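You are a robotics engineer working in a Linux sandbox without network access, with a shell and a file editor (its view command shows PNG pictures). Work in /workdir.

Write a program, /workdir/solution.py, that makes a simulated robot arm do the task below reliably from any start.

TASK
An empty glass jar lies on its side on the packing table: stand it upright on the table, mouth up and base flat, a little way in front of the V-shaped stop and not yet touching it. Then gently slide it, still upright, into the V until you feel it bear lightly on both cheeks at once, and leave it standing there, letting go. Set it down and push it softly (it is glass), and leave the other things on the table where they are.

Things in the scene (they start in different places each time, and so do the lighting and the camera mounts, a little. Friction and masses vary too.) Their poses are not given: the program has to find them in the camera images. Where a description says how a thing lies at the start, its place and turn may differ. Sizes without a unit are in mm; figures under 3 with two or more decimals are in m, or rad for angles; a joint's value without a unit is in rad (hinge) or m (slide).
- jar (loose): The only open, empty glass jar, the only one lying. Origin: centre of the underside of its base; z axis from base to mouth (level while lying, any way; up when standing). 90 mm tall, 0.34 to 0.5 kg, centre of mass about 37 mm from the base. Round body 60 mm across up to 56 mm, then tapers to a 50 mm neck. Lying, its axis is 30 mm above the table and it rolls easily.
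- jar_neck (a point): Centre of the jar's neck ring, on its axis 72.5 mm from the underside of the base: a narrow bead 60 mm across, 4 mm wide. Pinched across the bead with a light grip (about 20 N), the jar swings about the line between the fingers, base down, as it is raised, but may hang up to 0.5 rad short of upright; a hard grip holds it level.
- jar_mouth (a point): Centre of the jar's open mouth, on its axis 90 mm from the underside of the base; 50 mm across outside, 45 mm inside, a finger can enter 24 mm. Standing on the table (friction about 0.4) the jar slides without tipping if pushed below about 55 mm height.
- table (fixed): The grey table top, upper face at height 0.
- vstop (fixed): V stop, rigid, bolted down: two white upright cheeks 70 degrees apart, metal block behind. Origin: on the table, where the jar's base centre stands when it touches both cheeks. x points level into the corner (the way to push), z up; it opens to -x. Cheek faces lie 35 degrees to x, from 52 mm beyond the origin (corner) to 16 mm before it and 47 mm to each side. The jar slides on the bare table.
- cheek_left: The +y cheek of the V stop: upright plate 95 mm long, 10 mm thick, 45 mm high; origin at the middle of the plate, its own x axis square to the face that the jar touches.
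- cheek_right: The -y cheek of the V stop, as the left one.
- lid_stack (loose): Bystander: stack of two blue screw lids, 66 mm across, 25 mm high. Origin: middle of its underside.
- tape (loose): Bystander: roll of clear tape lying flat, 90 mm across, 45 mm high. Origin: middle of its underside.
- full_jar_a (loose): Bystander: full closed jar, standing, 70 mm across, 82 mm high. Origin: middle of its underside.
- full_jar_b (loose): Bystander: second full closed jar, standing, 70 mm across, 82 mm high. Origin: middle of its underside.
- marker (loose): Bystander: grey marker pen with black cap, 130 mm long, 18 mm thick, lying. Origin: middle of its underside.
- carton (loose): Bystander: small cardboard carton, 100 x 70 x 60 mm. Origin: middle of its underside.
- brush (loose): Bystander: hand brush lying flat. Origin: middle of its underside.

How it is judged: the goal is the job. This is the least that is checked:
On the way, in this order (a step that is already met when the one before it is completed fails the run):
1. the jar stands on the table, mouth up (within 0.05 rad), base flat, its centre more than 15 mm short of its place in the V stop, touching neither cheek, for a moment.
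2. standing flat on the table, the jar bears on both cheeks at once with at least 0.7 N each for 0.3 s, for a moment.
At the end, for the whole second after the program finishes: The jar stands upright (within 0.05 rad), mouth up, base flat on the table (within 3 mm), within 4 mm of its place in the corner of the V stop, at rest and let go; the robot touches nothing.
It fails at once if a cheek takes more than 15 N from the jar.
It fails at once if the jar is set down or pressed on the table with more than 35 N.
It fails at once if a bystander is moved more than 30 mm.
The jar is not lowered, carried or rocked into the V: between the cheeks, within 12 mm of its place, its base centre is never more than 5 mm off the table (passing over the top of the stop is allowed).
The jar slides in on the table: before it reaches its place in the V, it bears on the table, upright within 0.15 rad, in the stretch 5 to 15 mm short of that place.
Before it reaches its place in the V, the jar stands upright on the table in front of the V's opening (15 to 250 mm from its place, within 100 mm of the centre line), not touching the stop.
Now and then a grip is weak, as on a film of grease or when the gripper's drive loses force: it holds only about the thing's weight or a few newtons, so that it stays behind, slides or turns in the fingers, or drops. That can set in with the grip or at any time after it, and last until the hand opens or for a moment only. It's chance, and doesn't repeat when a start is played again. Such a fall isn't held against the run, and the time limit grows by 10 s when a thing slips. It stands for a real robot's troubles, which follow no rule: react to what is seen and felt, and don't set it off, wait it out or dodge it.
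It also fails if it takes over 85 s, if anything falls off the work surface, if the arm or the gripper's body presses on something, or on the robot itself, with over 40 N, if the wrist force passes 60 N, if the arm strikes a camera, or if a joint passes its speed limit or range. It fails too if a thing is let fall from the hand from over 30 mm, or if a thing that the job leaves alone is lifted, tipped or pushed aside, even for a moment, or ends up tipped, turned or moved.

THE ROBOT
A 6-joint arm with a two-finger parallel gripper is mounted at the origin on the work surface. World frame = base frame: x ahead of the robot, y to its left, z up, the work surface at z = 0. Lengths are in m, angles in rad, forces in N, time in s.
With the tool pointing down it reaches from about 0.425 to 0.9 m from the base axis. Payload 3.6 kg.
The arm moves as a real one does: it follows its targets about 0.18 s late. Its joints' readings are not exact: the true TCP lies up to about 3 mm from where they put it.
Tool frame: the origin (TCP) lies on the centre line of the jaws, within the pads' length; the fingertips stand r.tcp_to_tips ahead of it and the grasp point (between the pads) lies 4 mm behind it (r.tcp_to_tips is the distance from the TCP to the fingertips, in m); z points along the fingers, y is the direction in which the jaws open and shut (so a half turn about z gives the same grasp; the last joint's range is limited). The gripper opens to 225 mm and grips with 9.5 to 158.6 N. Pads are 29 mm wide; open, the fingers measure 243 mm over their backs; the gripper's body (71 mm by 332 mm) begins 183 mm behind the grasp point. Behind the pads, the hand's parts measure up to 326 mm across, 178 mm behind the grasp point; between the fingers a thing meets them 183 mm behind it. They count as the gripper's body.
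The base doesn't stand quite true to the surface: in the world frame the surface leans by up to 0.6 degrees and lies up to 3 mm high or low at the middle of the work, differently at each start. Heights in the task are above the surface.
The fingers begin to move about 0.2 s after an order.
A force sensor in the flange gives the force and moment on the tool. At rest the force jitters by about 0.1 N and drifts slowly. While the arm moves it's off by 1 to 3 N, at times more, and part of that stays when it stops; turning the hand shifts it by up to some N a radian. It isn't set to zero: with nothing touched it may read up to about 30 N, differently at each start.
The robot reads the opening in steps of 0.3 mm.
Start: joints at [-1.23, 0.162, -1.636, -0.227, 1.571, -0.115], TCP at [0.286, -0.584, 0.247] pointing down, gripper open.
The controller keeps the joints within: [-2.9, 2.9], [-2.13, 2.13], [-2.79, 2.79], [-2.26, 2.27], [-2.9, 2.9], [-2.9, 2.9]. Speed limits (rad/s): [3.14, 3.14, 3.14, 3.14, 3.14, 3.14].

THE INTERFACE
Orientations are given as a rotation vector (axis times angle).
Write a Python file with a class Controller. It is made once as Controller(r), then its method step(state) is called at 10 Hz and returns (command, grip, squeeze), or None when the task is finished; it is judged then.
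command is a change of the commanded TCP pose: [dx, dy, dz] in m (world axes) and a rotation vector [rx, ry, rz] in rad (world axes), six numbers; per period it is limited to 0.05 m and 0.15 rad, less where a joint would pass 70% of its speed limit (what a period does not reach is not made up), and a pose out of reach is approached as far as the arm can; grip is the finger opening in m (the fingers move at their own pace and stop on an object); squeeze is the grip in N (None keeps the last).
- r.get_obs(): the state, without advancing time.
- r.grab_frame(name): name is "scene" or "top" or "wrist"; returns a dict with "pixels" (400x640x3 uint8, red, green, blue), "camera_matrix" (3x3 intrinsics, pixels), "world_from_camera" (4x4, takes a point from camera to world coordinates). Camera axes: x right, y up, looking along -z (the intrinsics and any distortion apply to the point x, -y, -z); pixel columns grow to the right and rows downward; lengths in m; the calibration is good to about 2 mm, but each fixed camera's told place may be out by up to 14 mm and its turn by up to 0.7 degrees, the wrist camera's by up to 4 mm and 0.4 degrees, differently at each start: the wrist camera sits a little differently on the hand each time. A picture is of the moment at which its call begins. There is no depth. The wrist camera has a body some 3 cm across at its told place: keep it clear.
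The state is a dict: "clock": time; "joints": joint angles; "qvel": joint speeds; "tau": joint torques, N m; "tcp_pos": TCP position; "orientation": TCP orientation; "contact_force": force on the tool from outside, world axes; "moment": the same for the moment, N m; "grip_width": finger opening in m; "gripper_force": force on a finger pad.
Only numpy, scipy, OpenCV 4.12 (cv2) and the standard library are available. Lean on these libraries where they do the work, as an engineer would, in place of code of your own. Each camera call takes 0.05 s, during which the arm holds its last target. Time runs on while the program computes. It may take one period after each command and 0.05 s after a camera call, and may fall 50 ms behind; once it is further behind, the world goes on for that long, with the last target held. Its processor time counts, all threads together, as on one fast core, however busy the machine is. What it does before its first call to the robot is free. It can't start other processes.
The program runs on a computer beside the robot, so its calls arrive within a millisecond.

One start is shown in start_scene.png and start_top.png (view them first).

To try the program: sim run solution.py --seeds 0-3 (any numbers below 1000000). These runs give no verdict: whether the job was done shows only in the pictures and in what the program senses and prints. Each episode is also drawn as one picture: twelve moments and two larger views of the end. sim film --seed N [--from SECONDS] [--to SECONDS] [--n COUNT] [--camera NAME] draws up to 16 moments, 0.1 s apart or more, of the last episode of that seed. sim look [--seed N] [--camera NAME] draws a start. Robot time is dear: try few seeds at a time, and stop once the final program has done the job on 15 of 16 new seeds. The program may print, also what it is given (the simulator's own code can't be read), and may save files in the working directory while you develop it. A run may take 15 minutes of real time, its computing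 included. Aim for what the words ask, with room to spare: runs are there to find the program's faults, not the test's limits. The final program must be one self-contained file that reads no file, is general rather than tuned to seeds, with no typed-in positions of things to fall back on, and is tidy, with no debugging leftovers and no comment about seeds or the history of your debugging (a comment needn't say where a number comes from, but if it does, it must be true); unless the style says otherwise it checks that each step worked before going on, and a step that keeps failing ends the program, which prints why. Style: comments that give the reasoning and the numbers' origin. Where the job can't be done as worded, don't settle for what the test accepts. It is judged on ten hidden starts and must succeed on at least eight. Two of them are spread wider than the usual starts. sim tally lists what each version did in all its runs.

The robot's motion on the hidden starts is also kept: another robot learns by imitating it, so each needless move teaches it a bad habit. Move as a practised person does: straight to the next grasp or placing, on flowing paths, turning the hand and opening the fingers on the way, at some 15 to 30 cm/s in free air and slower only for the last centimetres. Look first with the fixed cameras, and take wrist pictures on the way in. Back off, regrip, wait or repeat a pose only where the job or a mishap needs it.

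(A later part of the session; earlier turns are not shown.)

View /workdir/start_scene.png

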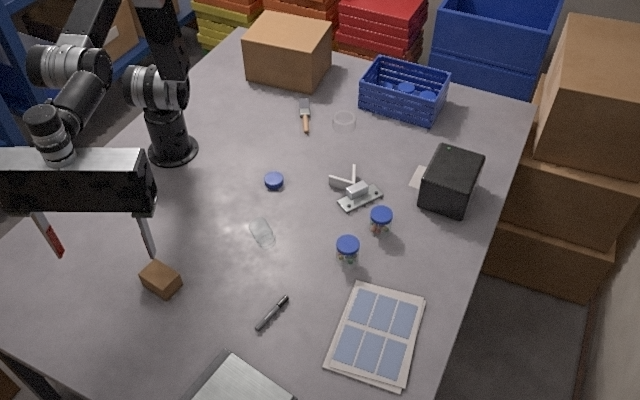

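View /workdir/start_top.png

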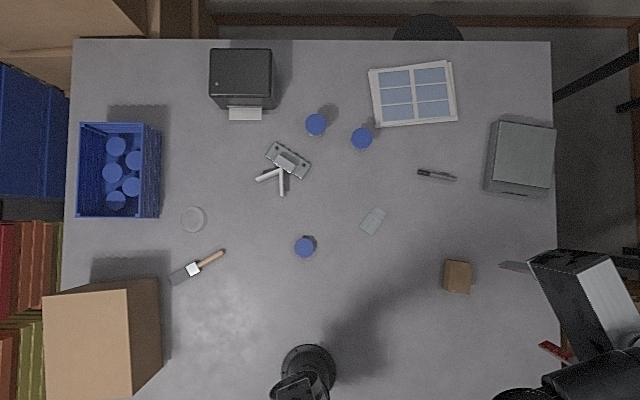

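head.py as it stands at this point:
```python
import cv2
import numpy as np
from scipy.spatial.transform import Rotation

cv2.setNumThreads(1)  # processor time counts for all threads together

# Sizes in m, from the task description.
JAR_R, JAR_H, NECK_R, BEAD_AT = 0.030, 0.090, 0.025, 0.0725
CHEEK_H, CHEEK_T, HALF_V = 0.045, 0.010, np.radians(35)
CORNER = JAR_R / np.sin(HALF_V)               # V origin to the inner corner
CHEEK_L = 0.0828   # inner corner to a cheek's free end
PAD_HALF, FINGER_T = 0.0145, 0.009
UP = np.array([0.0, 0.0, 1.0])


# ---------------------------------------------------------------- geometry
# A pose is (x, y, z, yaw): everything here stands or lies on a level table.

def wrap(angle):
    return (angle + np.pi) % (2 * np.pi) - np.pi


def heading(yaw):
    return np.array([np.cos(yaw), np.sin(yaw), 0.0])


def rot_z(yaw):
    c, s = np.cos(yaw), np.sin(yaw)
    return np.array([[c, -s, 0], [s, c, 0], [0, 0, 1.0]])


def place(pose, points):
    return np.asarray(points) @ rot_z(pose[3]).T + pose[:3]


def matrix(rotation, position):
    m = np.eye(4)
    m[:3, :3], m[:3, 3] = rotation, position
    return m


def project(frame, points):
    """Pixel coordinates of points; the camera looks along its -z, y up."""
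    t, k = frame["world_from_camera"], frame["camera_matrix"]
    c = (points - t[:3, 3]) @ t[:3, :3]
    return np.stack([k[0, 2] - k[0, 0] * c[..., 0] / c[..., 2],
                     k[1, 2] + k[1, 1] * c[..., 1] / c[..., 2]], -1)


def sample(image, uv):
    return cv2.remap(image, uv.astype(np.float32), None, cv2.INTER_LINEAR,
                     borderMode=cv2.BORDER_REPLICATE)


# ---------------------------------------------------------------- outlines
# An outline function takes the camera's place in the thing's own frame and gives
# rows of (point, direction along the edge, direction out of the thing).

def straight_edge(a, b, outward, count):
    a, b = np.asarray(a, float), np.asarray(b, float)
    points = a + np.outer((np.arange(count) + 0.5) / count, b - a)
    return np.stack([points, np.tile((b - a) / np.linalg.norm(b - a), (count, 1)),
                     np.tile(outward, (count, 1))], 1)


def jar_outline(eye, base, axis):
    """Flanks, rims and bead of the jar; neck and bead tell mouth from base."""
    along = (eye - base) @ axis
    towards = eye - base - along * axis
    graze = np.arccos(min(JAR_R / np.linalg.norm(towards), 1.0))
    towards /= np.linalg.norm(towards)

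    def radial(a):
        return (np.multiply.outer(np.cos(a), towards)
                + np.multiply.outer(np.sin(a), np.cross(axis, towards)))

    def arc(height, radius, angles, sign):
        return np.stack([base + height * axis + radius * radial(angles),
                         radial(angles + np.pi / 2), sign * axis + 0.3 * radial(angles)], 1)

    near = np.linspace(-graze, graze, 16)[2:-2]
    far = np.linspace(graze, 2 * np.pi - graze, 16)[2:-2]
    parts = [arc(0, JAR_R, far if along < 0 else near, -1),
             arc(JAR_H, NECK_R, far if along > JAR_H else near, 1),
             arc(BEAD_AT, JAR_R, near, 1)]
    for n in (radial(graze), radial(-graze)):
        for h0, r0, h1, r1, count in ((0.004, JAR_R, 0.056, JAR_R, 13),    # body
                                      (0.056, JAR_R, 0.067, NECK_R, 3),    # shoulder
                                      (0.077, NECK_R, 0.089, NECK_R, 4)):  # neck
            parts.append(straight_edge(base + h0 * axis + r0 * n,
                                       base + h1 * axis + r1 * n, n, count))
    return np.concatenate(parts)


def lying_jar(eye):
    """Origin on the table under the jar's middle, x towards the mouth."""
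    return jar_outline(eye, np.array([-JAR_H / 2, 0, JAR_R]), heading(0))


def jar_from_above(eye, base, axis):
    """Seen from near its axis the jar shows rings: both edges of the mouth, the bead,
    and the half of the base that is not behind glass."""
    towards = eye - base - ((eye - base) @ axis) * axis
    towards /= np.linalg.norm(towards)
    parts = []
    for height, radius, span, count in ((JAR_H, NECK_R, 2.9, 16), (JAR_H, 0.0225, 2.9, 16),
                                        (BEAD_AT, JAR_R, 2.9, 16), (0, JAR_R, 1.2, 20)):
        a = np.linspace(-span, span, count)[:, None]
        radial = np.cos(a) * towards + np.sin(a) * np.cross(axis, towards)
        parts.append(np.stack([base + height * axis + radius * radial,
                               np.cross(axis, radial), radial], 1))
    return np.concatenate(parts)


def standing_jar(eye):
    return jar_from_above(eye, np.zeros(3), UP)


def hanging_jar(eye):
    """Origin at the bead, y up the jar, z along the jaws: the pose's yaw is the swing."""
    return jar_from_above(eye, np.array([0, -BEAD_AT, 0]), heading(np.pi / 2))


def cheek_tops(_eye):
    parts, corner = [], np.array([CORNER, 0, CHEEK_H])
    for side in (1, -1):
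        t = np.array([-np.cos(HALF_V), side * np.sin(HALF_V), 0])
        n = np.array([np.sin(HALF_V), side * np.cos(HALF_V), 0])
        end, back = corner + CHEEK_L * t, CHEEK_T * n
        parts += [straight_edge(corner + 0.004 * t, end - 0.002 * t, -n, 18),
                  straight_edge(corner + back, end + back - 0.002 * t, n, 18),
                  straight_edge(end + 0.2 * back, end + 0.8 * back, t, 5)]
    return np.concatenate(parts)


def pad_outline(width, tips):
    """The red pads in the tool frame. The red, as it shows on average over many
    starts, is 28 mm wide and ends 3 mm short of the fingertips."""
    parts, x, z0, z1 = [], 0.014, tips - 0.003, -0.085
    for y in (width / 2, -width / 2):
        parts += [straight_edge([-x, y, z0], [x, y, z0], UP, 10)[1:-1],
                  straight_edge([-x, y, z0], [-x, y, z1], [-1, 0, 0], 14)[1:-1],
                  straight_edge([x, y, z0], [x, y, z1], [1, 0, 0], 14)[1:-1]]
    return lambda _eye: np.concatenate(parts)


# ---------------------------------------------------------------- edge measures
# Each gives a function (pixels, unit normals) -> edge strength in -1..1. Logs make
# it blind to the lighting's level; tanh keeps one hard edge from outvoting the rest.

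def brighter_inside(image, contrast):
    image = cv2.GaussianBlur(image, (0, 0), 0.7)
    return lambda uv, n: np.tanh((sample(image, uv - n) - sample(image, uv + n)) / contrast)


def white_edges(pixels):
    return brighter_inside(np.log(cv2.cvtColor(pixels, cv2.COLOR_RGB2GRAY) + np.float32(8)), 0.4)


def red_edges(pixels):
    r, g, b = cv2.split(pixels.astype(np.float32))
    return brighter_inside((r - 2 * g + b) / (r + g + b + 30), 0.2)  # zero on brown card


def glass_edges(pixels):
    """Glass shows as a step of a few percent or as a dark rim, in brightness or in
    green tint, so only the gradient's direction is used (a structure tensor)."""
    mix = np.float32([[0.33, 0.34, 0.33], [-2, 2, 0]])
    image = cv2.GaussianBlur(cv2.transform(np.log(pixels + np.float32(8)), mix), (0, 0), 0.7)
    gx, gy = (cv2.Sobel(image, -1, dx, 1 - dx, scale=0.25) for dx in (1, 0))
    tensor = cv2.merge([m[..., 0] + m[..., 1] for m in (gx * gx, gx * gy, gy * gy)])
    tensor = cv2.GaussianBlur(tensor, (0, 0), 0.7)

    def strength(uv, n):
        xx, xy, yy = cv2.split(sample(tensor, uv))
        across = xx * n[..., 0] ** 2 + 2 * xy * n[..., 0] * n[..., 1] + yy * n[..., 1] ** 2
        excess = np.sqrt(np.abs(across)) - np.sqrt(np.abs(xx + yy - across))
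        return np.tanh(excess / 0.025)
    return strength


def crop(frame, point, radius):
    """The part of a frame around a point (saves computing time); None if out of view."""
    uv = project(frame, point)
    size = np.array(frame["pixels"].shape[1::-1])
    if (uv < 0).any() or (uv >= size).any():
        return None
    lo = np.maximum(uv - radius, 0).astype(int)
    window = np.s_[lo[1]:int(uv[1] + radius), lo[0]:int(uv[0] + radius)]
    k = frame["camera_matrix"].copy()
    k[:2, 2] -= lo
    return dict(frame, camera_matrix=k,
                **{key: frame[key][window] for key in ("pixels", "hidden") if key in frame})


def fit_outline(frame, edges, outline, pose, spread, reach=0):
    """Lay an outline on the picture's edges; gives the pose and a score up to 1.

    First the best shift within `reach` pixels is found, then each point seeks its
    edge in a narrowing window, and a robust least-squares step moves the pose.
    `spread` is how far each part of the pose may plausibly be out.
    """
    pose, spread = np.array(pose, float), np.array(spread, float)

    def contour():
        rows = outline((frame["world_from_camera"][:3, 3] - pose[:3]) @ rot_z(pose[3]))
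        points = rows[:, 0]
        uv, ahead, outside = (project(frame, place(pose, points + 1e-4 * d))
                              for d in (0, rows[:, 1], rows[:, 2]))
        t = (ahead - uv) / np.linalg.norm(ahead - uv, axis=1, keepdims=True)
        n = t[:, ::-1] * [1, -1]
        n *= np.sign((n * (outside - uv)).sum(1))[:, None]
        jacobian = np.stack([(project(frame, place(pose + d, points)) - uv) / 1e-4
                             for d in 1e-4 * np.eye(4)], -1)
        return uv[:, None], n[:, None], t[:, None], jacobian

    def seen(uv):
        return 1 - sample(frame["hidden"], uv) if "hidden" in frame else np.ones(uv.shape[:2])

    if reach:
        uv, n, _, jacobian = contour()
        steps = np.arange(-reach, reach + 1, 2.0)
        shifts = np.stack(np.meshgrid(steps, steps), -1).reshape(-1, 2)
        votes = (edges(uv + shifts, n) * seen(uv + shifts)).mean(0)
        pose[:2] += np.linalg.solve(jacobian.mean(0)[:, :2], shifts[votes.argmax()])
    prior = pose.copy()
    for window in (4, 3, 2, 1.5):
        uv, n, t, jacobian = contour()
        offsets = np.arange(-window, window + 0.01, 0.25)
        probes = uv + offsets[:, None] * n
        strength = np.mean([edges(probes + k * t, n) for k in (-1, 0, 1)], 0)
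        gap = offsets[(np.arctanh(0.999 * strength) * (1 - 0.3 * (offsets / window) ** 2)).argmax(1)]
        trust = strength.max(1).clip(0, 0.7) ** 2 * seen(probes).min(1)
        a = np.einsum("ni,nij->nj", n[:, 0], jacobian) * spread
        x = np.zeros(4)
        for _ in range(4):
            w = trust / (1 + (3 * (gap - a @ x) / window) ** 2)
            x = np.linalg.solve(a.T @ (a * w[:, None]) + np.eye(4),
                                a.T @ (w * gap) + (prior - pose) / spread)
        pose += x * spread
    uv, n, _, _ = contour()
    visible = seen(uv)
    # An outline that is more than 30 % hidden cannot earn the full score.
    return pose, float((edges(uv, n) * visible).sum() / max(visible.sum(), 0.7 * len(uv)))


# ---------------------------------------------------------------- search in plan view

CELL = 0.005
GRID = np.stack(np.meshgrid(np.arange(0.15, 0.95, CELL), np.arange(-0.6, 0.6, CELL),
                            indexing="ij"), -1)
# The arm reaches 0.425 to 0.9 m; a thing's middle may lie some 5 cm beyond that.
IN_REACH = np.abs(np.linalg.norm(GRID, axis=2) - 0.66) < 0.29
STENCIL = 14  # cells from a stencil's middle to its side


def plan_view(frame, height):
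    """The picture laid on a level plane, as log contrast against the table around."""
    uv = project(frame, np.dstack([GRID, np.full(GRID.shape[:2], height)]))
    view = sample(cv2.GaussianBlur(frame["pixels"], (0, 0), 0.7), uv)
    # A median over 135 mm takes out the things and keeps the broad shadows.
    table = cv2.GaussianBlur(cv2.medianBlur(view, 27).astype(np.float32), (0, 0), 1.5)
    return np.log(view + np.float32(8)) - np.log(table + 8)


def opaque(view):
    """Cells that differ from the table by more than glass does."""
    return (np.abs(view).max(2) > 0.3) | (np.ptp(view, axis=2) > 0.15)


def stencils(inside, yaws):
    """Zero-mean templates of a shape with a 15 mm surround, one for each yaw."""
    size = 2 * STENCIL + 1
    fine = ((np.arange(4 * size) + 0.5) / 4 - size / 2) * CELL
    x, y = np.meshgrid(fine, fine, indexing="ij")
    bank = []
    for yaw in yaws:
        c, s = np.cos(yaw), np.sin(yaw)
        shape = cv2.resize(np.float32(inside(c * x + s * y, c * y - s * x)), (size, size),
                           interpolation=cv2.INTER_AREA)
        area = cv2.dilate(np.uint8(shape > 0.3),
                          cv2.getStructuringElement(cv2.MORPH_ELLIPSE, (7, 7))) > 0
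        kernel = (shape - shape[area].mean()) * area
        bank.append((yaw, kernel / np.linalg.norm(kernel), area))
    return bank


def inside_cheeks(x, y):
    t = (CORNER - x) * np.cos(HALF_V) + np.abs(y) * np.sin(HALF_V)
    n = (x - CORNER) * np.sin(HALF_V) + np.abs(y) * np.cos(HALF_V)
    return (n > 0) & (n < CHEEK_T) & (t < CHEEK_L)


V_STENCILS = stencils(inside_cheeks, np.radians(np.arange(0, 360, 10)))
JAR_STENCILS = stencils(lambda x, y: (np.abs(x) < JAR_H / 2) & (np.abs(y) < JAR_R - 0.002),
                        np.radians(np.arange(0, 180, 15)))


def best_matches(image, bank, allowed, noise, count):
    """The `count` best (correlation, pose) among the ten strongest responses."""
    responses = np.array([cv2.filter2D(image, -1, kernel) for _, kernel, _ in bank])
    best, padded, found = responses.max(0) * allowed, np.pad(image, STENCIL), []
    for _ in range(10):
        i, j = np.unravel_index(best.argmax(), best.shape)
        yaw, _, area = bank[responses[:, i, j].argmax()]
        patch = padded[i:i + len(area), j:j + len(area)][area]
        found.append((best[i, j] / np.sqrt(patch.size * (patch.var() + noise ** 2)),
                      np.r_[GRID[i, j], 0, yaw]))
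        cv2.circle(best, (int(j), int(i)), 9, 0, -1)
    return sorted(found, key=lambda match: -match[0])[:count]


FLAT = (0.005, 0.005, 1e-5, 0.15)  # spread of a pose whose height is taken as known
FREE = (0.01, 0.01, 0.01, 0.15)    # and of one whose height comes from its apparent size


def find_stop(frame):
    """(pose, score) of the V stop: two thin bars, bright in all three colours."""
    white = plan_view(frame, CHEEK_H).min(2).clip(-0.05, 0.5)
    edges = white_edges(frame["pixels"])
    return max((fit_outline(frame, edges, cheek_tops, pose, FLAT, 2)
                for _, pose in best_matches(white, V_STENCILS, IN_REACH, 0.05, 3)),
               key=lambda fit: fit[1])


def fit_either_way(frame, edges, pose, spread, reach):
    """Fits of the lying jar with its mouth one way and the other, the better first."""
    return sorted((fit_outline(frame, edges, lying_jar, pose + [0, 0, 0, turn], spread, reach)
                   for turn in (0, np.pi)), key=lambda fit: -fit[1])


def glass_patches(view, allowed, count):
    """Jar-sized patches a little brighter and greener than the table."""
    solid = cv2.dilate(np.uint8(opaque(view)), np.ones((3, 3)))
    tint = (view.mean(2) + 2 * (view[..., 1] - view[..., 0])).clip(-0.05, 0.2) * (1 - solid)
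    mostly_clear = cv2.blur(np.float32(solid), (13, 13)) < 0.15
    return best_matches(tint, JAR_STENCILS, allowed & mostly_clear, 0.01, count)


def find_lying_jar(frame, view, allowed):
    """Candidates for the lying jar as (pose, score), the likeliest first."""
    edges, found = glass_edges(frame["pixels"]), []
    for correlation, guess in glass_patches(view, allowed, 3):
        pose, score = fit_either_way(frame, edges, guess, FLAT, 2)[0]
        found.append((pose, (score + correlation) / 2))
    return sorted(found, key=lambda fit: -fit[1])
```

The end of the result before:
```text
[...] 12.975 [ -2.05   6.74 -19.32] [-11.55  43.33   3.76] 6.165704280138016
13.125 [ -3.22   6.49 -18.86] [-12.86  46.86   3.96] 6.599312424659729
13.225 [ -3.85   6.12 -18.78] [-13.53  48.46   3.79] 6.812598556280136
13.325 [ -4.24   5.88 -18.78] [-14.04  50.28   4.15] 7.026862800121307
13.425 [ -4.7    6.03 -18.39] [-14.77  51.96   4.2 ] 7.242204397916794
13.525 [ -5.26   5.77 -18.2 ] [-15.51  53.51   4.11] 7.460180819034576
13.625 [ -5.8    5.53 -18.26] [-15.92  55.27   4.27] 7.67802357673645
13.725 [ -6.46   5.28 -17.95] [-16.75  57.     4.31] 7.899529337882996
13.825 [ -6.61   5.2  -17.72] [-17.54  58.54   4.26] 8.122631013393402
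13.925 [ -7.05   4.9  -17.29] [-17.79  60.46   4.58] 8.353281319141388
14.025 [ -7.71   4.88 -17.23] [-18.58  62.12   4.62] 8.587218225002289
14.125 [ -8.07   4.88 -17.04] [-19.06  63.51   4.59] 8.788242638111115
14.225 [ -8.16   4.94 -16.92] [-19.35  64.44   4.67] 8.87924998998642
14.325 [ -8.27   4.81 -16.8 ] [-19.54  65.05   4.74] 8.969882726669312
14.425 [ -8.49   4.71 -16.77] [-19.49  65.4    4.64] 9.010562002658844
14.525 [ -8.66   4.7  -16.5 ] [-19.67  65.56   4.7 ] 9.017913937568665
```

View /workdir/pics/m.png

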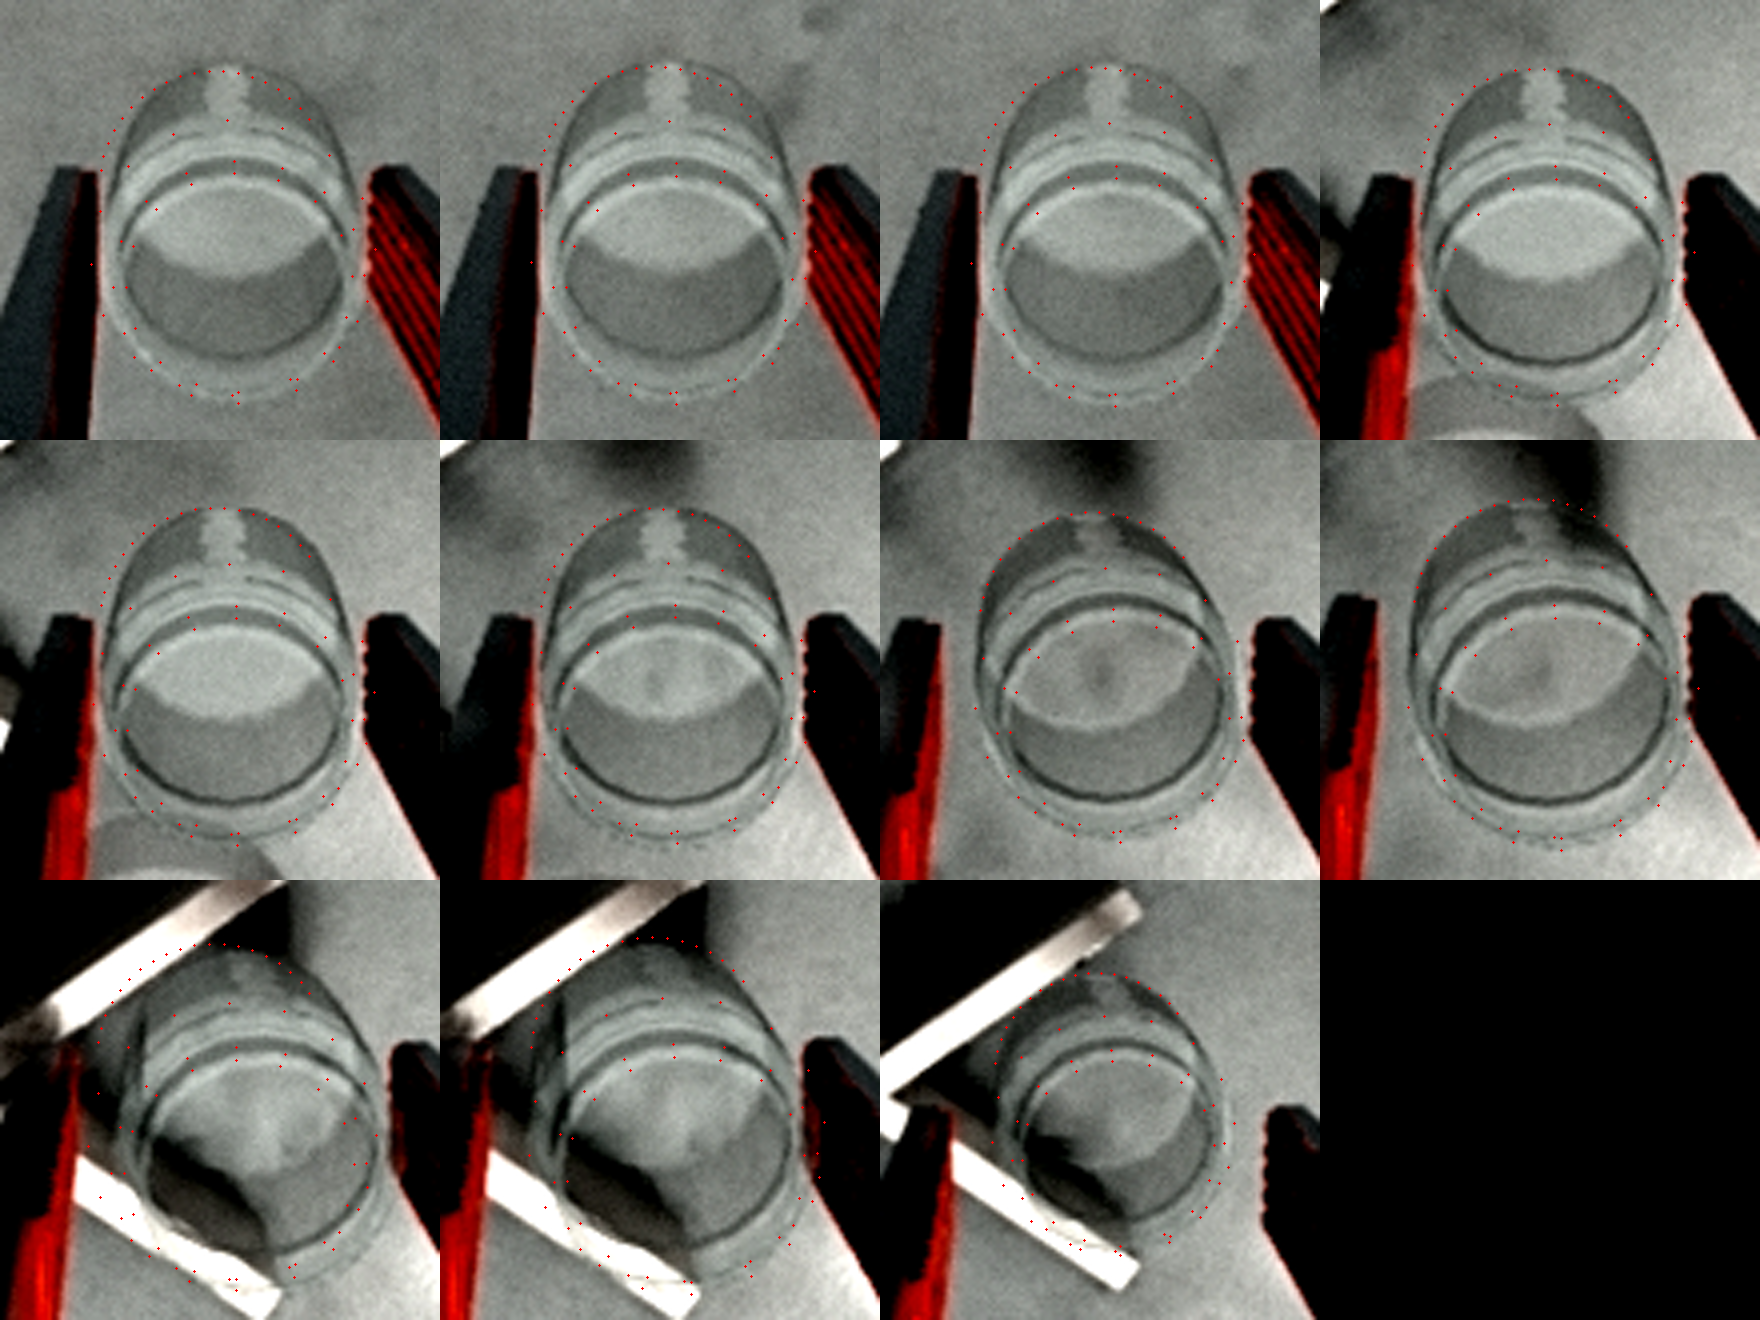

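```bash
cd /workdir; python3 - <<'E'
s=open('head.py').read()
a=s.index('def jar_from_above');b=s.index('def cheek_tops')
s=s[:a]+'''def standing_jar(eye):
    """From above the jar shows rings. Radii not in the task's text are read off
    wrist pictures."""
    parts = []
    for height, radius, middle, span, count in (
            (JAR_H, NECK_R, 0, 2.9, 16), (JAR_H, 0.0225, 0, 2.9, 16),  # edges of the mouth
            (BEAD_AT, JAR_R, 0, 2.9, 16),                              # bead
            (0.002, 0.029, 0, 1.2, 20),                                # near side of the base
            (0.004, 0.0255, np.pi, 0.8, 14)):                          # floor, through the mouth
        a = np.arctan2(eye[1], eye[0]) + middle + np.linspace(-span, span, count)
        radial = np.stack([np.cos(a), np.sin(a), 0 * a], 1)
        parts.append(np.stack([height * UP + radius * radial, np.cross(UP, radial), radial], 1))
    return np.concatenate(parts)


'''+s[b:]
s=s.replace('''def jar_outline(eye, base, axis):
    """Flanks, rims and bead of the jar; neck and bead tell mouth from base."""
''','''def lying_jar(eye):
    """Flanks, rims and bead; neck and bead tell the mouth from the base. The origin is
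    on the table under the jar's middle, x towards the mouth."""
    base, axis = np.array([-JAR_H / 2, 0, JAR_R]), heading(0)
''')
a=s.index('def lying_jar(eye):\n    """Origin');b=s.index('def standing_jar')
s=s[:a]+s[b:]
s=s.replace("tips - 0.003, -0.085","tips - 0.004, -0.085").replace("ends 3 mm short","ends 4 mm short")
open('head.py','w').write(s)
E
cat > tail.py <<'E'


def find_jar_near(frame, point):
    """(pose, standing) of the jar within 25 cm of a point, or None: after a mishap it
    may stand or lie."""
    near = IN_REACH & (np.linalg.norm(GRID - point[:2], axis=2) < 0.25)
    edges, found = glass_edges(frame["pixels"]), []
    guesses = [guess for _, guess in glass_patches(plan_view(frame, JAR_R), near, 3)]
    for guess in guesses + [np.r_[point[:2], 0, 0]]:
        found += [(*fit_either_way(frame, edges, guess, FLAT, 10)[0], False),
                  (*fit_outline(frame, edges, standing_jar, guess, FLAT, 30), True)]
    pose, score, standing = max(found, key=lambda fit: fit[1])
    return (pose, standing) if score > GOOD_FIT else None


# ---------------------------------------------------------------- paths

def bezier(points, u):
    u = np.asarray(u)[..., None]
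    return ((1 - u) ** 3 * points[0] + 3 * u * (1 - u) ** 2 * points[1]
            + 3 * u ** 2 * (1 - u) * points[2] + u ** 3 * points[3])


def plan_route(start, end, room):
    """The shortest gentle curve on which the jar passes everything at table height,
    as (points, True); if there is none, (the straight line, False).

    `room` gives the distance from points to the nearest thing. The fingers' corners
    stand 44 mm from the jar's axis; the rest is for the map's error and the arm's lag.
    """
    u = np.linspace(0, 1, 60)
    line = end - start
    side = np.array([-line[1], line[0]])
    bows = np.linspace(-0.5, 0.5, 15)
    curves = [bezier([start, start + line / 3 + a * side, end - line / 3 + b * side, end], u)
              for a in bows for b in bows]
    curves.sort(key=lambda c: np.linalg.norm(np.diff(c, axis=0), axis=1).sum())
    innermost = min(0.425, np.linalg.norm(start), np.linalg.norm(end)) - 0.005
    for wanted in (0.068, 0.056):
        # The two ends are where they are: the room need only grow away from them.
        from_ends = np.linalg.norm(line) * np.array([u, 1 - u])
        needed = np.minimum(wanted, (room(np.array([start, end]))[:, None] - 0.004
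                                     + 0.25 * from_ends).min(0))
        for curve in curves:
            if (room(curve) >= needed).all() and np.linalg.norm(curve, axis=1).min() > innermost:
                return curve, True
    return curves[0], False


def chase(gap, velocity, speed, accel, dt):
    """The next velocity on the way across `gap`: speeds up, cruises and brakes onto the
    goal, which may move meanwhile."""
    distance = max(np.linalg.norm(gap), 1e-12)
    braking = np.sqrt(2 * accel * distance + (accel * dt / 2) ** 2) - accel * dt / 2
    change = gap / distance * min(speed, braking, distance / dt) - velocity
    return velocity + change * min(1, 1.5 * accel * dt / max(np.linalg.norm(change), 1e-12))


def nearest_half_turn(yaw, to):
    """The jaws are symmetric: `yaw` or its opposite, whichever is nearer to `to`."""
    return to + wrap(2 * (yaw - to)) / 2


def within_wrist_range(yaw, point):
    """Last joint = first joint - yaw, and the first joint is the TCP's bearing less
    about 0.14 rad (both from joint readings). Keeps 0.2 rad off the 2.9 rad limit."""
    return abs(np.arctan2(point[1], point[0]) - 0.14 - yaw) < 2.7


# ---------------------------------------------------------------- the job

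PERIOD, PICTURE_TIME = 0.1, 0.05
TRAVEL = 0.28          # m/s in free air
GOOD_FIT = 0.5         # right outlines score 0.55 to 0.85 in wrist pictures
OPEN = 0.080           # 10 mm on each side of the jar
LOOSE = 0.068          # lets the jar stand free between the pads
SHUT = 0.054           # short of the 50 mm neck: a jar that slips off the bead is not dragged
PINCH = 12.0           # N; in trials the jar hung within 0.1 rad of upright
# Only the bead may touch the pads, or the jar will not swing. The body is as wide
# 16.5 mm below the bead, so the pad's corner has to stay nearer to the bead than that.
PINCH_ASIDE = 0.007    # pad's middle beyond the bead, towards the mouth
PINCH_DEPTH = 0.010    # fingertips below the jar's axis
CARRY_LOW = 0.026      # base above the table on a clear route
CARRY_HIGH = 0.105     # else it goes over the tallest bystander, 82 mm
STANDOFF = 0.060       # set-down place to V origin: 34 mm clear of the cheeks' ends
PUSH_HEIGHT = 0.053    # fingertips over the 45 mm cheeks, under the 55 mm tipping height
PUSH_FORCE = 7.0       # N; 2 N go to the table's friction, leaving each cheek about 3 N
FLANGE_LEVER = 0.36    # flange moment per N at the pad, measured while pushing


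class Mishap(Exception):
    """A step did not work; the jar has to be found again."""


class Controller:
    """The job is one generator that yields a (dx, dy, dz, dyaw) each period; the hand
    points straight down throughout."""

    def __init__(self, r):
        self.r = r
        self.tips = r.tcp_to_tips
        self.state = None
        self.cmd = None               # commanded (x, y, z, yaw)
        self.velocity = np.zeros(4)
        self.dt = PERIOD              # time that the next command has to cover
        self.grip = OPEN
        self.mount = np.eye(4)        # correction of the wrist camera, in the tool frame
        self.jar, self.standing = None, False
        self.stop = None              # pose of the V stop
        self.clearance = None         # plan map of the distance to the nearest thing
        self.map_error = None         # wrist camera's view of the table less the top one's
        self.other_jars = []          # further candidates in the top picture
        self.job = self.run()

    def step(self, state):
        self.state, self.dt = state, PERIOD
        move = next(self.job, None)
        if move is None:
            return None
        self.cmd = self.cmd + move
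        return np.r_[move[:3], 0, 0, move[3]], self.grip, PINCH

    def run(self):
        if not self.survey():
            return
        for _ in range(5):
            try:
                if self.jar is None:
                    yield from self.search()
                yield from self.reach()
                if not self.ready_to_slide():
                    yield from self.pinch()
                    yield from self.carry()
                    yield from self.set_down()
                yield from self.slide()
                yield from self.seat()
                yield from self.let_go()
                print("Done: the jar stands in the V.")
                return
            except Mishap as mishap:
                print(f"{self.state['clock']:.1f} s: {mishap}")
                yield from self.get_clear()
            if self.state["clock"] > 70:  # a further try would not fit into 85 s
                break
        print("Giving up: the steps above kept failing.")

    # ------------------------------------------------------------ moving

    def towards(self, goal, speed=TRAVEL, climb=0.16):
        """One period's move towards a goal; level, upward and turning parts each ramp."""
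        gap = goal - self.cmd
        level = min(speed, 0.048 / self.dt)  # a command is limited to 0.05 m
        for part, top, accel in ((np.s_[:2], level, 0.45), (np.s_[2:3], climb, 0.3),
                                 (np.s_[3:], min(1.2, 0.145 / self.dt), 2.5)):
            self.velocity[part] = chase(gap[part], self.velocity[part], top, accel, self.dt)
        move = self.velocity * self.dt
        move[:3] *= min(1, 0.0499 / max(np.linalg.norm(move[:3]), 1e-12))
        return move

    def at(self, goal):
        return np.abs(goal - self.cmd).max() < 2e-4

    def go(self, goal, **limits):
        while not self.at(goal):
            yield self.towards(goal, **limits)

    def wait(self, periods=1):
        self.velocity[:] = 0
        for _ in range(periods):
            yield np.zeros(4)

    def hand_yaw(self, yaw, point, near):
        """The half turn of `yaw` nearest to `near` that the wrist can make at `point`."""
        yaw = nearest_half_turn(yaw, near)
        if within_wrist_range(yaw, point):
            return yaw
        return nearest_half_turn(yaw, np.arctan2(point[1], point[0]))

    # ------------------------------------------------------------ looking

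    def picture(self, camera):
        self.dt += PICTURE_TIME
        return self.r.grab_frame(camera)

    def tool_picture(self):
        """A wrist picture with the tool frame as its world, and the tool's pose."""
        state, frame = self.r.get_obs(), self.picture("wrist")
        tool = matrix(Rotation.from_rotvec(state["orientation"]).as_matrix(), state["tcp_pos"])
        camera = self.mount @ np.linalg.inv(tool) @ frame["world_from_camera"]
        return dict(frame, world_from_camera=camera), tool, state["grip_width"]

    def wrist_picture(self):
        """A calibrated wrist picture, with the hand's own parts marked as hidden."""
        frame, tool, width = self.tool_picture()
        hidden = np.zeros(frame["pixels"].shape[:2], np.uint8)
        hidden[286:] = 1  # the gripper's body fills the rows from here down
        for side in (1, -1):
            finger = np.array([[x, side * (width / 2 + y), z] for x in (-PAD_HALF, PAD_HALF)
                               for y, z in ((0, self.tips), (FINGER_T, self.tips),
                                            (0, -0.17), (0.02, -0.17))])
            hull = cv2.convexHull(project(frame, finger).round().astype(np.int32))
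            cv2.fillConvexPoly(hidden, hull, 1)
        return dict(frame, world_from_camera=tool @ frame["world_from_camera"],
                    hidden=np.float32(cv2.dilate(hidden, np.ones((3, 3)))))

    def survey(self):
        """Find jar, stop and obstacles from above, and calibrate the wrist camera."""
        top = self.picture("top")
        frame, tool, width = self.tool_picture()
        self.cmd = np.r_[tool[:3, 3], np.arctan2(tool[1, 0], tool[0, 0])]
        self.dt = PERIOD  # nothing was moving yet

        # The pads' true place is known, so where they show gives the camera's error.
        pads, score = fit_outline(frame, red_edges(frame["pixels"]), pad_outline(width, self.tips),
                                  np.zeros(4), (0.004, 0.004, 0.004, 0.007), 8)
        if score > 0.15:
            self.mount = np.linalg.inv(matrix(rot_z(pads[3]), pads[:3]))

        self.stop, score = find_stop(top)
        if score < GOOD_FIT:
            print("Giving up: the V stop is not to be seen.")
            return False
        view = plan_view(top, JAR_R)
        off_stop = np.linalg.norm(GRID - place(self.stop, [0.06, 0, 0])[:2], axis=2) > 0.1
        self.jar, *self.other_jars = [pose for pose, _ in
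                                      find_lying_jar(top, view, IN_REACH & off_stop)]

        # Hard shadows count as things too, which errs on the safe side.
        things = cv2.morphologyEx(np.uint8(opaque(view)), cv2.MORPH_OPEN, np.ones((2, 2)))
        cheeks = place(self.stop, cheek_tops(None)[:, 0])
        things[tuple(np.rint((cheeks[:, :2] - GRID[0, 0]) / CELL).astype(int).T)] = 1
        self.clearance = CELL * cv2.distanceTransform(1 - things, cv2.DIST_L2, 5)
        return True

    def room(self, points):
        cells = (points - self.map_error - GRID[0, 0]) / CELL
        return sample(self.clearance, cells[None, :, ::-1])[0]

    def see_stop(self, frame, reach):
        """Refine the stop's pose, its height included; True if that worked."""
        frame = crop(frame, place(self.stop, [0.02, 0, CHEEK_H]), 100 + reach)
        if frame is None:
            return False
        pose, score = fit_outline(frame, white_edges(frame["pixels"]), cheek_tops,
                                  self.stop, FREE, reach)
        if score > 0.55:
            self.stop = pose
        return score > 0.55

    def see_jar(self, frame, reach):
        """Refine the jar's pose; True if that worked."""
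        frame = crop(frame, self.jar[:3] + JAR_R * UP, 80 + reach)
        if frame is None:
            return False
        edges = glass_edges(frame["pixels"])
        if self.standing:
            pose, score = fit_outline(frame, edges, standing_jar, self.jar, FLAT, reach)
        else:
            pose, score = fit_either_way(frame, edges, self.jar, FREE, reach)[0]
            # Glass looks a little smaller than it is, so its size gives no good height:
            # keep the line of sight and put the jar back on the table.
            eye, middle = frame["world_from_camera"][:3, 3], pose[:3] + JAR_R * UP
            pose[:3] = eye + (middle - eye) * (eye[2] - JAR_R) / (eye[2] - middle[2]) - JAR_R * UP
        if score > GOOD_FIT:
            self.jar = pose
        return score > GOOD_FIT

    def jar_in_stop_frame(self):
        return (self.jar[:3] - self.stop[:3]) @ rot_z(self.stop[3])

    def ready_to_slide(self):
        """Standing before the V, near enough to the centre line to be pushed straight in."""
        x, y, _ = self.jar_in_stop_frame()
        return self.standing and -0.1 < x < 0.005 and abs(y) < 0.006 + 0.15 * abs(x)

    # ------------------------------------------------------------ the steps

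    def grasp_pose(self, near):
        """Where the hand goes for the jar as last seen."""
        if self.ready_to_slide():
            point = np.r_[self.jar[:2], self.stop[2] + PUSH_HEIGHT + self.tips]
        else:
            bead = ([0, 0, BEAD_AT] if self.standing
                    else [BEAD_AT - JAR_H / 2 + PINCH_ASIDE, 0, JAR_R])
            point = place(self.jar, bead) + (self.tips - PINCH_DEPTH) * UP
        yaw = self.stop[3] + np.pi / 2 if self.standing else self.jar[3]
        return np.r_[point, self.hand_yaw(yaw, point, near)]

    def reach(self):
        """Swoop onto the jar with open fingers, refining its pose on the way in."""
        self.grip = OPEN
        first_guess, yaw = self.jar, self.cmd[3]
        fixes = misses = 0
        while True:
            tcp = self.state["tcp_pos"]
            if fixes < 2 and np.linalg.norm(tcp[:2] - self.jar[:2]) < 0.11:
                before = self.jar
                if self.see_jar(self.wrist_picture(), 8 if fixes else 30):
                    # Two pictures have to agree, since the jar may be rolling.
                    agree = (np.linalg.norm(self.jar[:2] - before[:2]) < 0.003
                             and (self.standing or abs(wrap(self.jar[3] - before[3])) < 0.1))
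                    fixes = fixes + 1 if agree else 1
                else:
                    fixes = 0
                misses += fixes < 2
                if misses > 20:
                    raise Mishap("the jar is not at rest where it was expected")
            goal = self.grasp_pose(yaw)
            yaw = goal[3]
            if fixes == 2 and self.at(goal):
                break
            # A funnel: the fingertips stay above all bystanders (82 mm) until the jar is
            # found and the hand is over it and turned (the fingers are 50 mm off its axis).
            off = np.linalg.norm(goal[:2] - self.cmd[:2]) + 0.05 * abs(yaw - self.cmd[3])
            hover = 0.115 + 0.025 * self.standing - goal[2]
            goal[2] += (hover if fixes < 2 else min(hover, 6 * off)) + 0.3 * off
            yield self.towards(goal)
        if self.map_error is None:
            # The top camera is out by about the same all over the work area.
            self.map_error = self.jar[:2] - first_guess[:2]
            self.stop[:2] += self.map_error
        self.velocity[:] = 0

    def holding(self):
        """Bead and body are 60 mm across; the fingers read 59.3 mm on them."""
        return 0.0575 < self.state["grip_width"] < 0.0625

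    def pinch(self):
        self.grip = SHUT
        for _ in range(12):
            yield from self.wait()
            if self.holding() and self.state["gripper_force"] > 1:
                return
        raise Mishap("the fingers did not close on the bead")

    def check_hold(self):
        if not self.holding():
            raise Mishap("the jar slipped out of the fingers")

    def set_down_pose(self, yaw, aside):
        """Hand pose with the jar standing on the V's centre line and the jaws along it."""
        yaw = nearest_half_turn(self.stop[3] + np.pi / 2, yaw)
        bead = place(self.stop, [-STANDOFF, 0, BEAD_AT])
        return np.r_[bead + aside * heading(yaw) + (self.tips - PINCH_DEPTH) * UP, yaw]

    def carry(self):
        """Raise the jar, so that it swings upright, and take it to just above its
        set-down place, looking at the stop on the way."""
        # The hand's offset from the bead, along the tool's x.
        aside = 0 if self.standing else PINCH_ASIDE * np.cos(self.jar[3] - self.cmd[3])
        upright = self.cmd[2] + (0 if self.standing else BEAD_AT - JAR_R)
        yaw = self.hand_yaw(self.stop[3] + np.pi / 2, self.stop, self.cmd[3])
        route, low = plan_route(self.cmd[:2], self.set_down_pose(yaw, aside)[:2], self.room)
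        height = upright + (CARRY_LOW if low else CARRY_HIGH)
        along = np.r_[0, np.linalg.norm(np.diff(route, axis=0), axis=1).cumsum()]

        # Straight up until the base is about to leave the table, then on along the route.
        lifted = np.r_[self.cmd[:2], height, self.cmd[3]]
        while self.cmd[2] < height - 0.02:
            self.check_hold()
            yield self.towards(lifted, climb=0.09)
        done, speed = np.zeros(1), np.zeros(1)
        while along[-1] - done[0] > 0.04:
            self.check_hold()
            speed = chase(along[-1] - done, speed, TRAVEL, 0.45, PERIOD)
            done += speed * PERIOD
            share = min(1, 1.25 * done[0] / along[-1] + 0.1)  # turned before it arrives
            move = self.towards(np.r_[self.cmd[:2], height, lifted[3] + share * (yaw - lifted[3])])
            move[:2] = [np.interp(done[0], along, route[:, k]) - self.cmd[k] for k in (0, 1)]
            self.velocity[:2] = move[:2] / PERIOD
            yield move

        fixes = misses = 0
        self.hanging = []
        while True:
            self.check_hold()
            self.hanging.append(self.state["contact_force"][2])
            goal = self.set_down_pose(yaw, aside)
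            if fixes < 2 and np.linalg.norm(self.state["tcp_pos"][:2] - goal[:2]) < 0.06:
                seen = self.see_stop(self.wrist_picture(), 4 if fixes else 24)
                fixes, misses = fixes + seen, misses + (not seen)
                if misses > 12:
                    yield from self.lower_jar(upright)
                    raise Mishap("the V stop is not where it was expected")
                goal = self.set_down_pose(yaw, aside)
            # The last 8 mm, by which the jar may hang lower than planned, go by feel.
            goal[2] = goal[2] + 0.008 if fixes else height
            if fixes == 2 and self.at(goal):
                break
            yield self.towards(goal, climb=0.05 if low else 0.12)
        self.jar, self.standing = np.r_[place(self.stop, [-STANDOFF, 0, 0]), 0], True

    def lower_jar(self, expected):
        """Sink until the table takes the jar's weight (3.3 N or more), and open."""
        weight = np.median(self.hanging)
        pressed = False
        while self.cmd[2] > expected - 0.012:
            self.check_hold()
            z = self.state["tcp_pos"][2]
            was_pressed = pressed
            pressed = z < expected + 0.016 and self.state["contact_force"][2] - weight > 3
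            if pressed and (was_pressed or z - self.cmd[2] < 0.004):
                break
            # The arm gives only 0.02 mm a newton upright, hence 7 mm/s for the touch.
            sink = max(0.0007, 0.3 * (self.cmd[2] - expected - 0.008))
            yield np.array([0, 0, 0 if pressed else -min(sink, 0.01), 0])
        self.grip = LOOSE
        self.velocity[:] = 0
        # Take back what the lagging arm has not yet done, so that it presses no further.
        yield np.array([0, 0, max(0, self.state["tcp_pos"][2] - self.cmd[2] - 0.0005), 0])
        for _ in range(8):
            if self.state["grip_width"] > LOOSE - 0.004:
                return
            yield from self.wait()

    def set_down(self):
        yield from self.lower_jar(self.cmd[2] - 0.008)
        frame = self.wrist_picture()
        self.see_stop(frame, 0)
        self.jar[2] = self.stop[2]
        if not (self.see_jar(frame, 8) and self.ready_to_slide()):
            raise Mishap("the jar does not stand where it was set down")

    def push_force(self):
        """The reading is the mean of both pads, and only the rear one touches."""
        return 2 * self.state["gripper_force"]

    def slide(self):
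        """Push the free-standing jar with the rear pad to 3 mm short of its place.

        A round jar travels square to a flat pad, so pad and path are aimed from the jar
        at the V's origin. The hand first sinks, to push low down on the jar's body.
        """
        gap = self.stop[:2] - self.jar[:2]
        far = np.linalg.norm(gap) > 0.025
        self.aim = np.arctan2(gap[1], gap[0]) if far else self.stop[3]
        ahead = heading(self.aim)
        end = place(self.stop, [0, 0, PUSH_HEIGHT + self.tips])
        aside = (self.cmd[:3] - self.jar[:3]) @ np.cross(UP, ahead)
        end += aside * np.cross(UP, ahead) + (self.grip / 2 - JAR_R - 0.003) * ahead
        goal = np.r_[end, nearest_half_turn(self.aim + np.pi / 2, self.cmd[3])]
        self.moments = []
        while not self.at(goal) and self.push_force() < 4:
            self.moments.append(self.state["moment"])
            left = np.linalg.norm(goal[:2] - self.cmd[:2])
            speed = 0.015 if self.cmd[2] - goal[2] > 0.004 else min(0.04, 0.005 + 1.5 * left)
            yield self.towards(goal, speed, climb=0.06)
        self.velocity[:] = 0

    def seat(self):
        """Creep on until the jar bears on both cheeks for half a second.

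        Against one cheek alone the jar wedges, and the pad then feels a side force of
        about 0.4 of the push. Giving way to that rolls the jar along the cheek into the
        corner. A firm push with next to no side force means both cheeks.
        """
        ahead = heading(self.aim)
        left = np.cross(UP, ahead)
        unloaded = np.median(self.moments[-5:] or [self.state["moment"]], axis=0)
        start, steady = self.cmd[:3], 0
        for _ in range(100):
            push = self.push_force()
            side = (self.state["moment"] - unloaded) @ ahead / FLANGE_LEVER
            if push < 2.6:  # still only the table's friction: follow the sensor's drift
                unloaded = unloaded + 0.3 * (self.state["moment"] - unloaded)
            steady = steady + 1 if push > 0.8 * PUSH_FORCE and abs(side) < 0.12 * push else 0
            if steady >= 4:  # the fingers take a further 0.2 s to open
                return
            if (self.cmd[:3] - start) @ ahead > 0.015:
                raise Mishap("the jar met no cheek")
            # Sideways the arm gives about 0.2 mm a newton and answers 0.3 s late, so each
            # period takes out about a quarter of the error.
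            forward = np.clip(6e-5 * (PUSH_FORCE - push), -0.001, 0.0003)
            sideways = np.clip(1.5e-4 * side, -0.0006, 0.0006) * (push > 2.6)
            yield np.r_[forward * ahead + sideways * left, 0]
        raise Mishap("the jar would not bear evenly on both cheeks")

    def open_and_rise(self, height):
        self.grip = OPEN
        for _ in range(6):
            yield from self.wait()
            if self.state["grip_width"] > OPEN - 0.008:
                break
        yield from self.go(np.r_[self.cmd[:2], max(height, self.cmd[2]), self.cmd[3]])

    def let_go(self):
        yield from self.open_and_rise(JAR_H + 0.035)
        yield from self.wait()
        self.jar = np.r_[self.stop[:3], 0]
        if not self.see_jar(self.wrist_picture(), 8):
            raise Mishap("the jar is not to be seen in the V")
        if np.linalg.norm(self.jar_in_stop_frame()[:2]) > 0.003:
            raise Mishap("the jar stands short of the corner")

    # ------------------------------------------------------------ recovery

    def get_clear(self):
        """Open, and rise above the place where the trouble showed."""
        place_of_trouble = self.state["tcp_pos"][:2]
        self.grip, self.jar = OPEN, None
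        if np.abs(self.velocity).max() < 0.01:
            yield from self.open_and_rise(0.11)
        yield from self.go(np.r_[place_of_trouble, 0.15, self.cmd[3]])

    def search(self):
        yield from self.wait(2)
        found = find_jar_near(self.wrist_picture(), self.state["tcp_pos"])
        if found is None:
            raise Mishap("the jar is not to be seen")
        self.jar, self.standing = found
E
cat > cal.py <<'E'

_Real=Controller
class Controller(_Real):
    def touch(s,name):
        z=s.cmd.copy()
        yield from s.go(np.r_[z[:2],.018,z[3]],climb=.05);yield from s.wait(4)
        while s.state['gripper_force']<.3 and s.cmd[2]>-.003: yield np.array([0,0,-.0003,0])
        print('TABLE',name,round((s.state['tcp_pos'][2]-.008)*1e3,1))
        yield from s.go(z,climb=.05);yield from s.wait(4)
    def see_jar(s,frame,reach):
        if not s.standing:
            f=crop(frame,s.jar[:3]+JAR_R*UP,80+reach)
            if f: print('lying',fit_either_way(f,glass_edges(f['pixels']),s.jar,FREE,reach)[0])
        return super().see_jar(frame,reach)
    def pinch(s):
        s.see_jar(s.wrist_picture(),0) and 0
        yield from s.touch('jar');yield from super().pinch()
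    def set_down(s):
        print('V',s.stop)
        yield from super().set_down();print('contact z',s.state['tcp_pos'][2],'V',s.stop,'jar',s.jar_in_stop_frame())
        s.grip=.08;yield from s.wait(4)
        yield from s.touch('V');s.grip=LOOSE;yield from s.wait(4)
    def let_go(s):
        print('seated tcp',(s.state['tcp_pos']-s.stop[:3])@rot_z(s.stop[3]))
        yield from super().let_go();print('final',s.jar_in_stop_frame())
E
cat head.py tail.py cal.py dev.py > try.py; sim run try.py --seeds 0-2
```

```text
seed 0: ran (33.43 s, 0.23 s of it while the program computed)
  peaks (forces smoothed over 0.04 s; joint_speed as a share of its limit): {'wrist_N': 13.63, 'joint_speed': 0.33}
  printed:
    lying (array([ 0.4564, -0.2641, -0.0055,  5.6545]), 0.5202035468324016)
    lying (array([ 0.4589, -0.2606, -0.0043,  5.6305]), 0.5386609944757131)
    lying (array([ 0.4593, -0.2607, -0.0071,  5.6259]), 0.6815710911246198)
    lying (array([ 0.4552, -0.2614, -0.0184,  5.621 ]), 0.7601861149323946)
    TABLE jar -0.4
    V [ 0.5582  0.2763  0.002  -0.0622]
    contact z 0.07872258894279052 V [ 0.5583  0.2761  0.0021 -0.0635] jar [-0.0628 -0.0012  0.    ]
    TABLE V 2.6
    seated tcp [ 0.0049 -0.0075  0.0613]
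    26.2 s: the jar stands short of the corner
    seated tcp [ 0.0103 -0.0001  0.0612]
    final [-0.002   0.0015  0.    ]
    Done: the jar stands in the V.
    data/r_003.pkl
seed 1: ran (40.34 s, 0.24 s of it while the program computed)
  peaks (forces smoothed over 0.04 s; joint_speed as a share of its limit): {'wrist_N': 24.67, 'joint_speed': 0.45}
  printed:
    lying (array([ 0.4377, -0.187 , -0.0055,  1.3556]), 0.7679294278112216)
    lying (array([ 0.4382, -0.1876, -0.0035,  1.3426]), 0.8033250096599382)
    lying (array([ 0.4382, -0.1877, -0.0059,  1.3543]), 0.872809009137295)
    TABLE jar 0.0
    V [ 0.4945  0.2201 -0.0017  0.1924]
    contact z 0.07338114715764323 V [ 0.4952  0.2203 -0.0029  0.1913] jar [-0.0593  0.0007  0.    ]
    TABLE V -0.1
    32.9 s: the jar would not bear evenly on both cheeks
    seated tcp [ 0.0098 -0.0004  0.0611]
    final [-0.0009  0.0001 -0.    ]
    Done: the jar stands in the V.
    data/r_004.pkl
seed 2: ran (28.9 s, 0.15 s of it while the program computed)
  peaks (forces smoothed over 0.04 s; joint_speed as a share of its limit): {'wrist_N': 18.53, 'joint_speed': 0.53}
  printed:
    lying (array([ 0.5262, -0.2889, -0.0153,  3.844 ]), 0.7065490459004734)
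    lying (array([ 0.5266, -0.2897, -0.0173,  3.838 ]), 0.719847803289183)
    lying (array([ 0.5277, -0.2906, -0.0167,  3.8547]), 0.7496057186188901)
    TABLE jar -4.4
    V [ 0.6532  0.1826 -0.0031 -0.0578]
    contact z 0.07841989699173725 V [ 0.6533  0.1819 -0.0031 -0.0568] jar [-0.058  -0.0061  0.    ]
    TABLE V -1.1
    seated tcp [0.0044 0.0004 0.0611]
    final [-0.0006  0.0002 -0.    ]
    Done: the jar stands in the V.
    data/r_002.pkl
seed 0 drawn, picture: /workdir/pics/film_29_0.png
seed 1 drawn, picture: /workdir/pics/film_29_1.png
seed 2 drawn, picture: /workdir/pics/film_29_2.png
3 run
```

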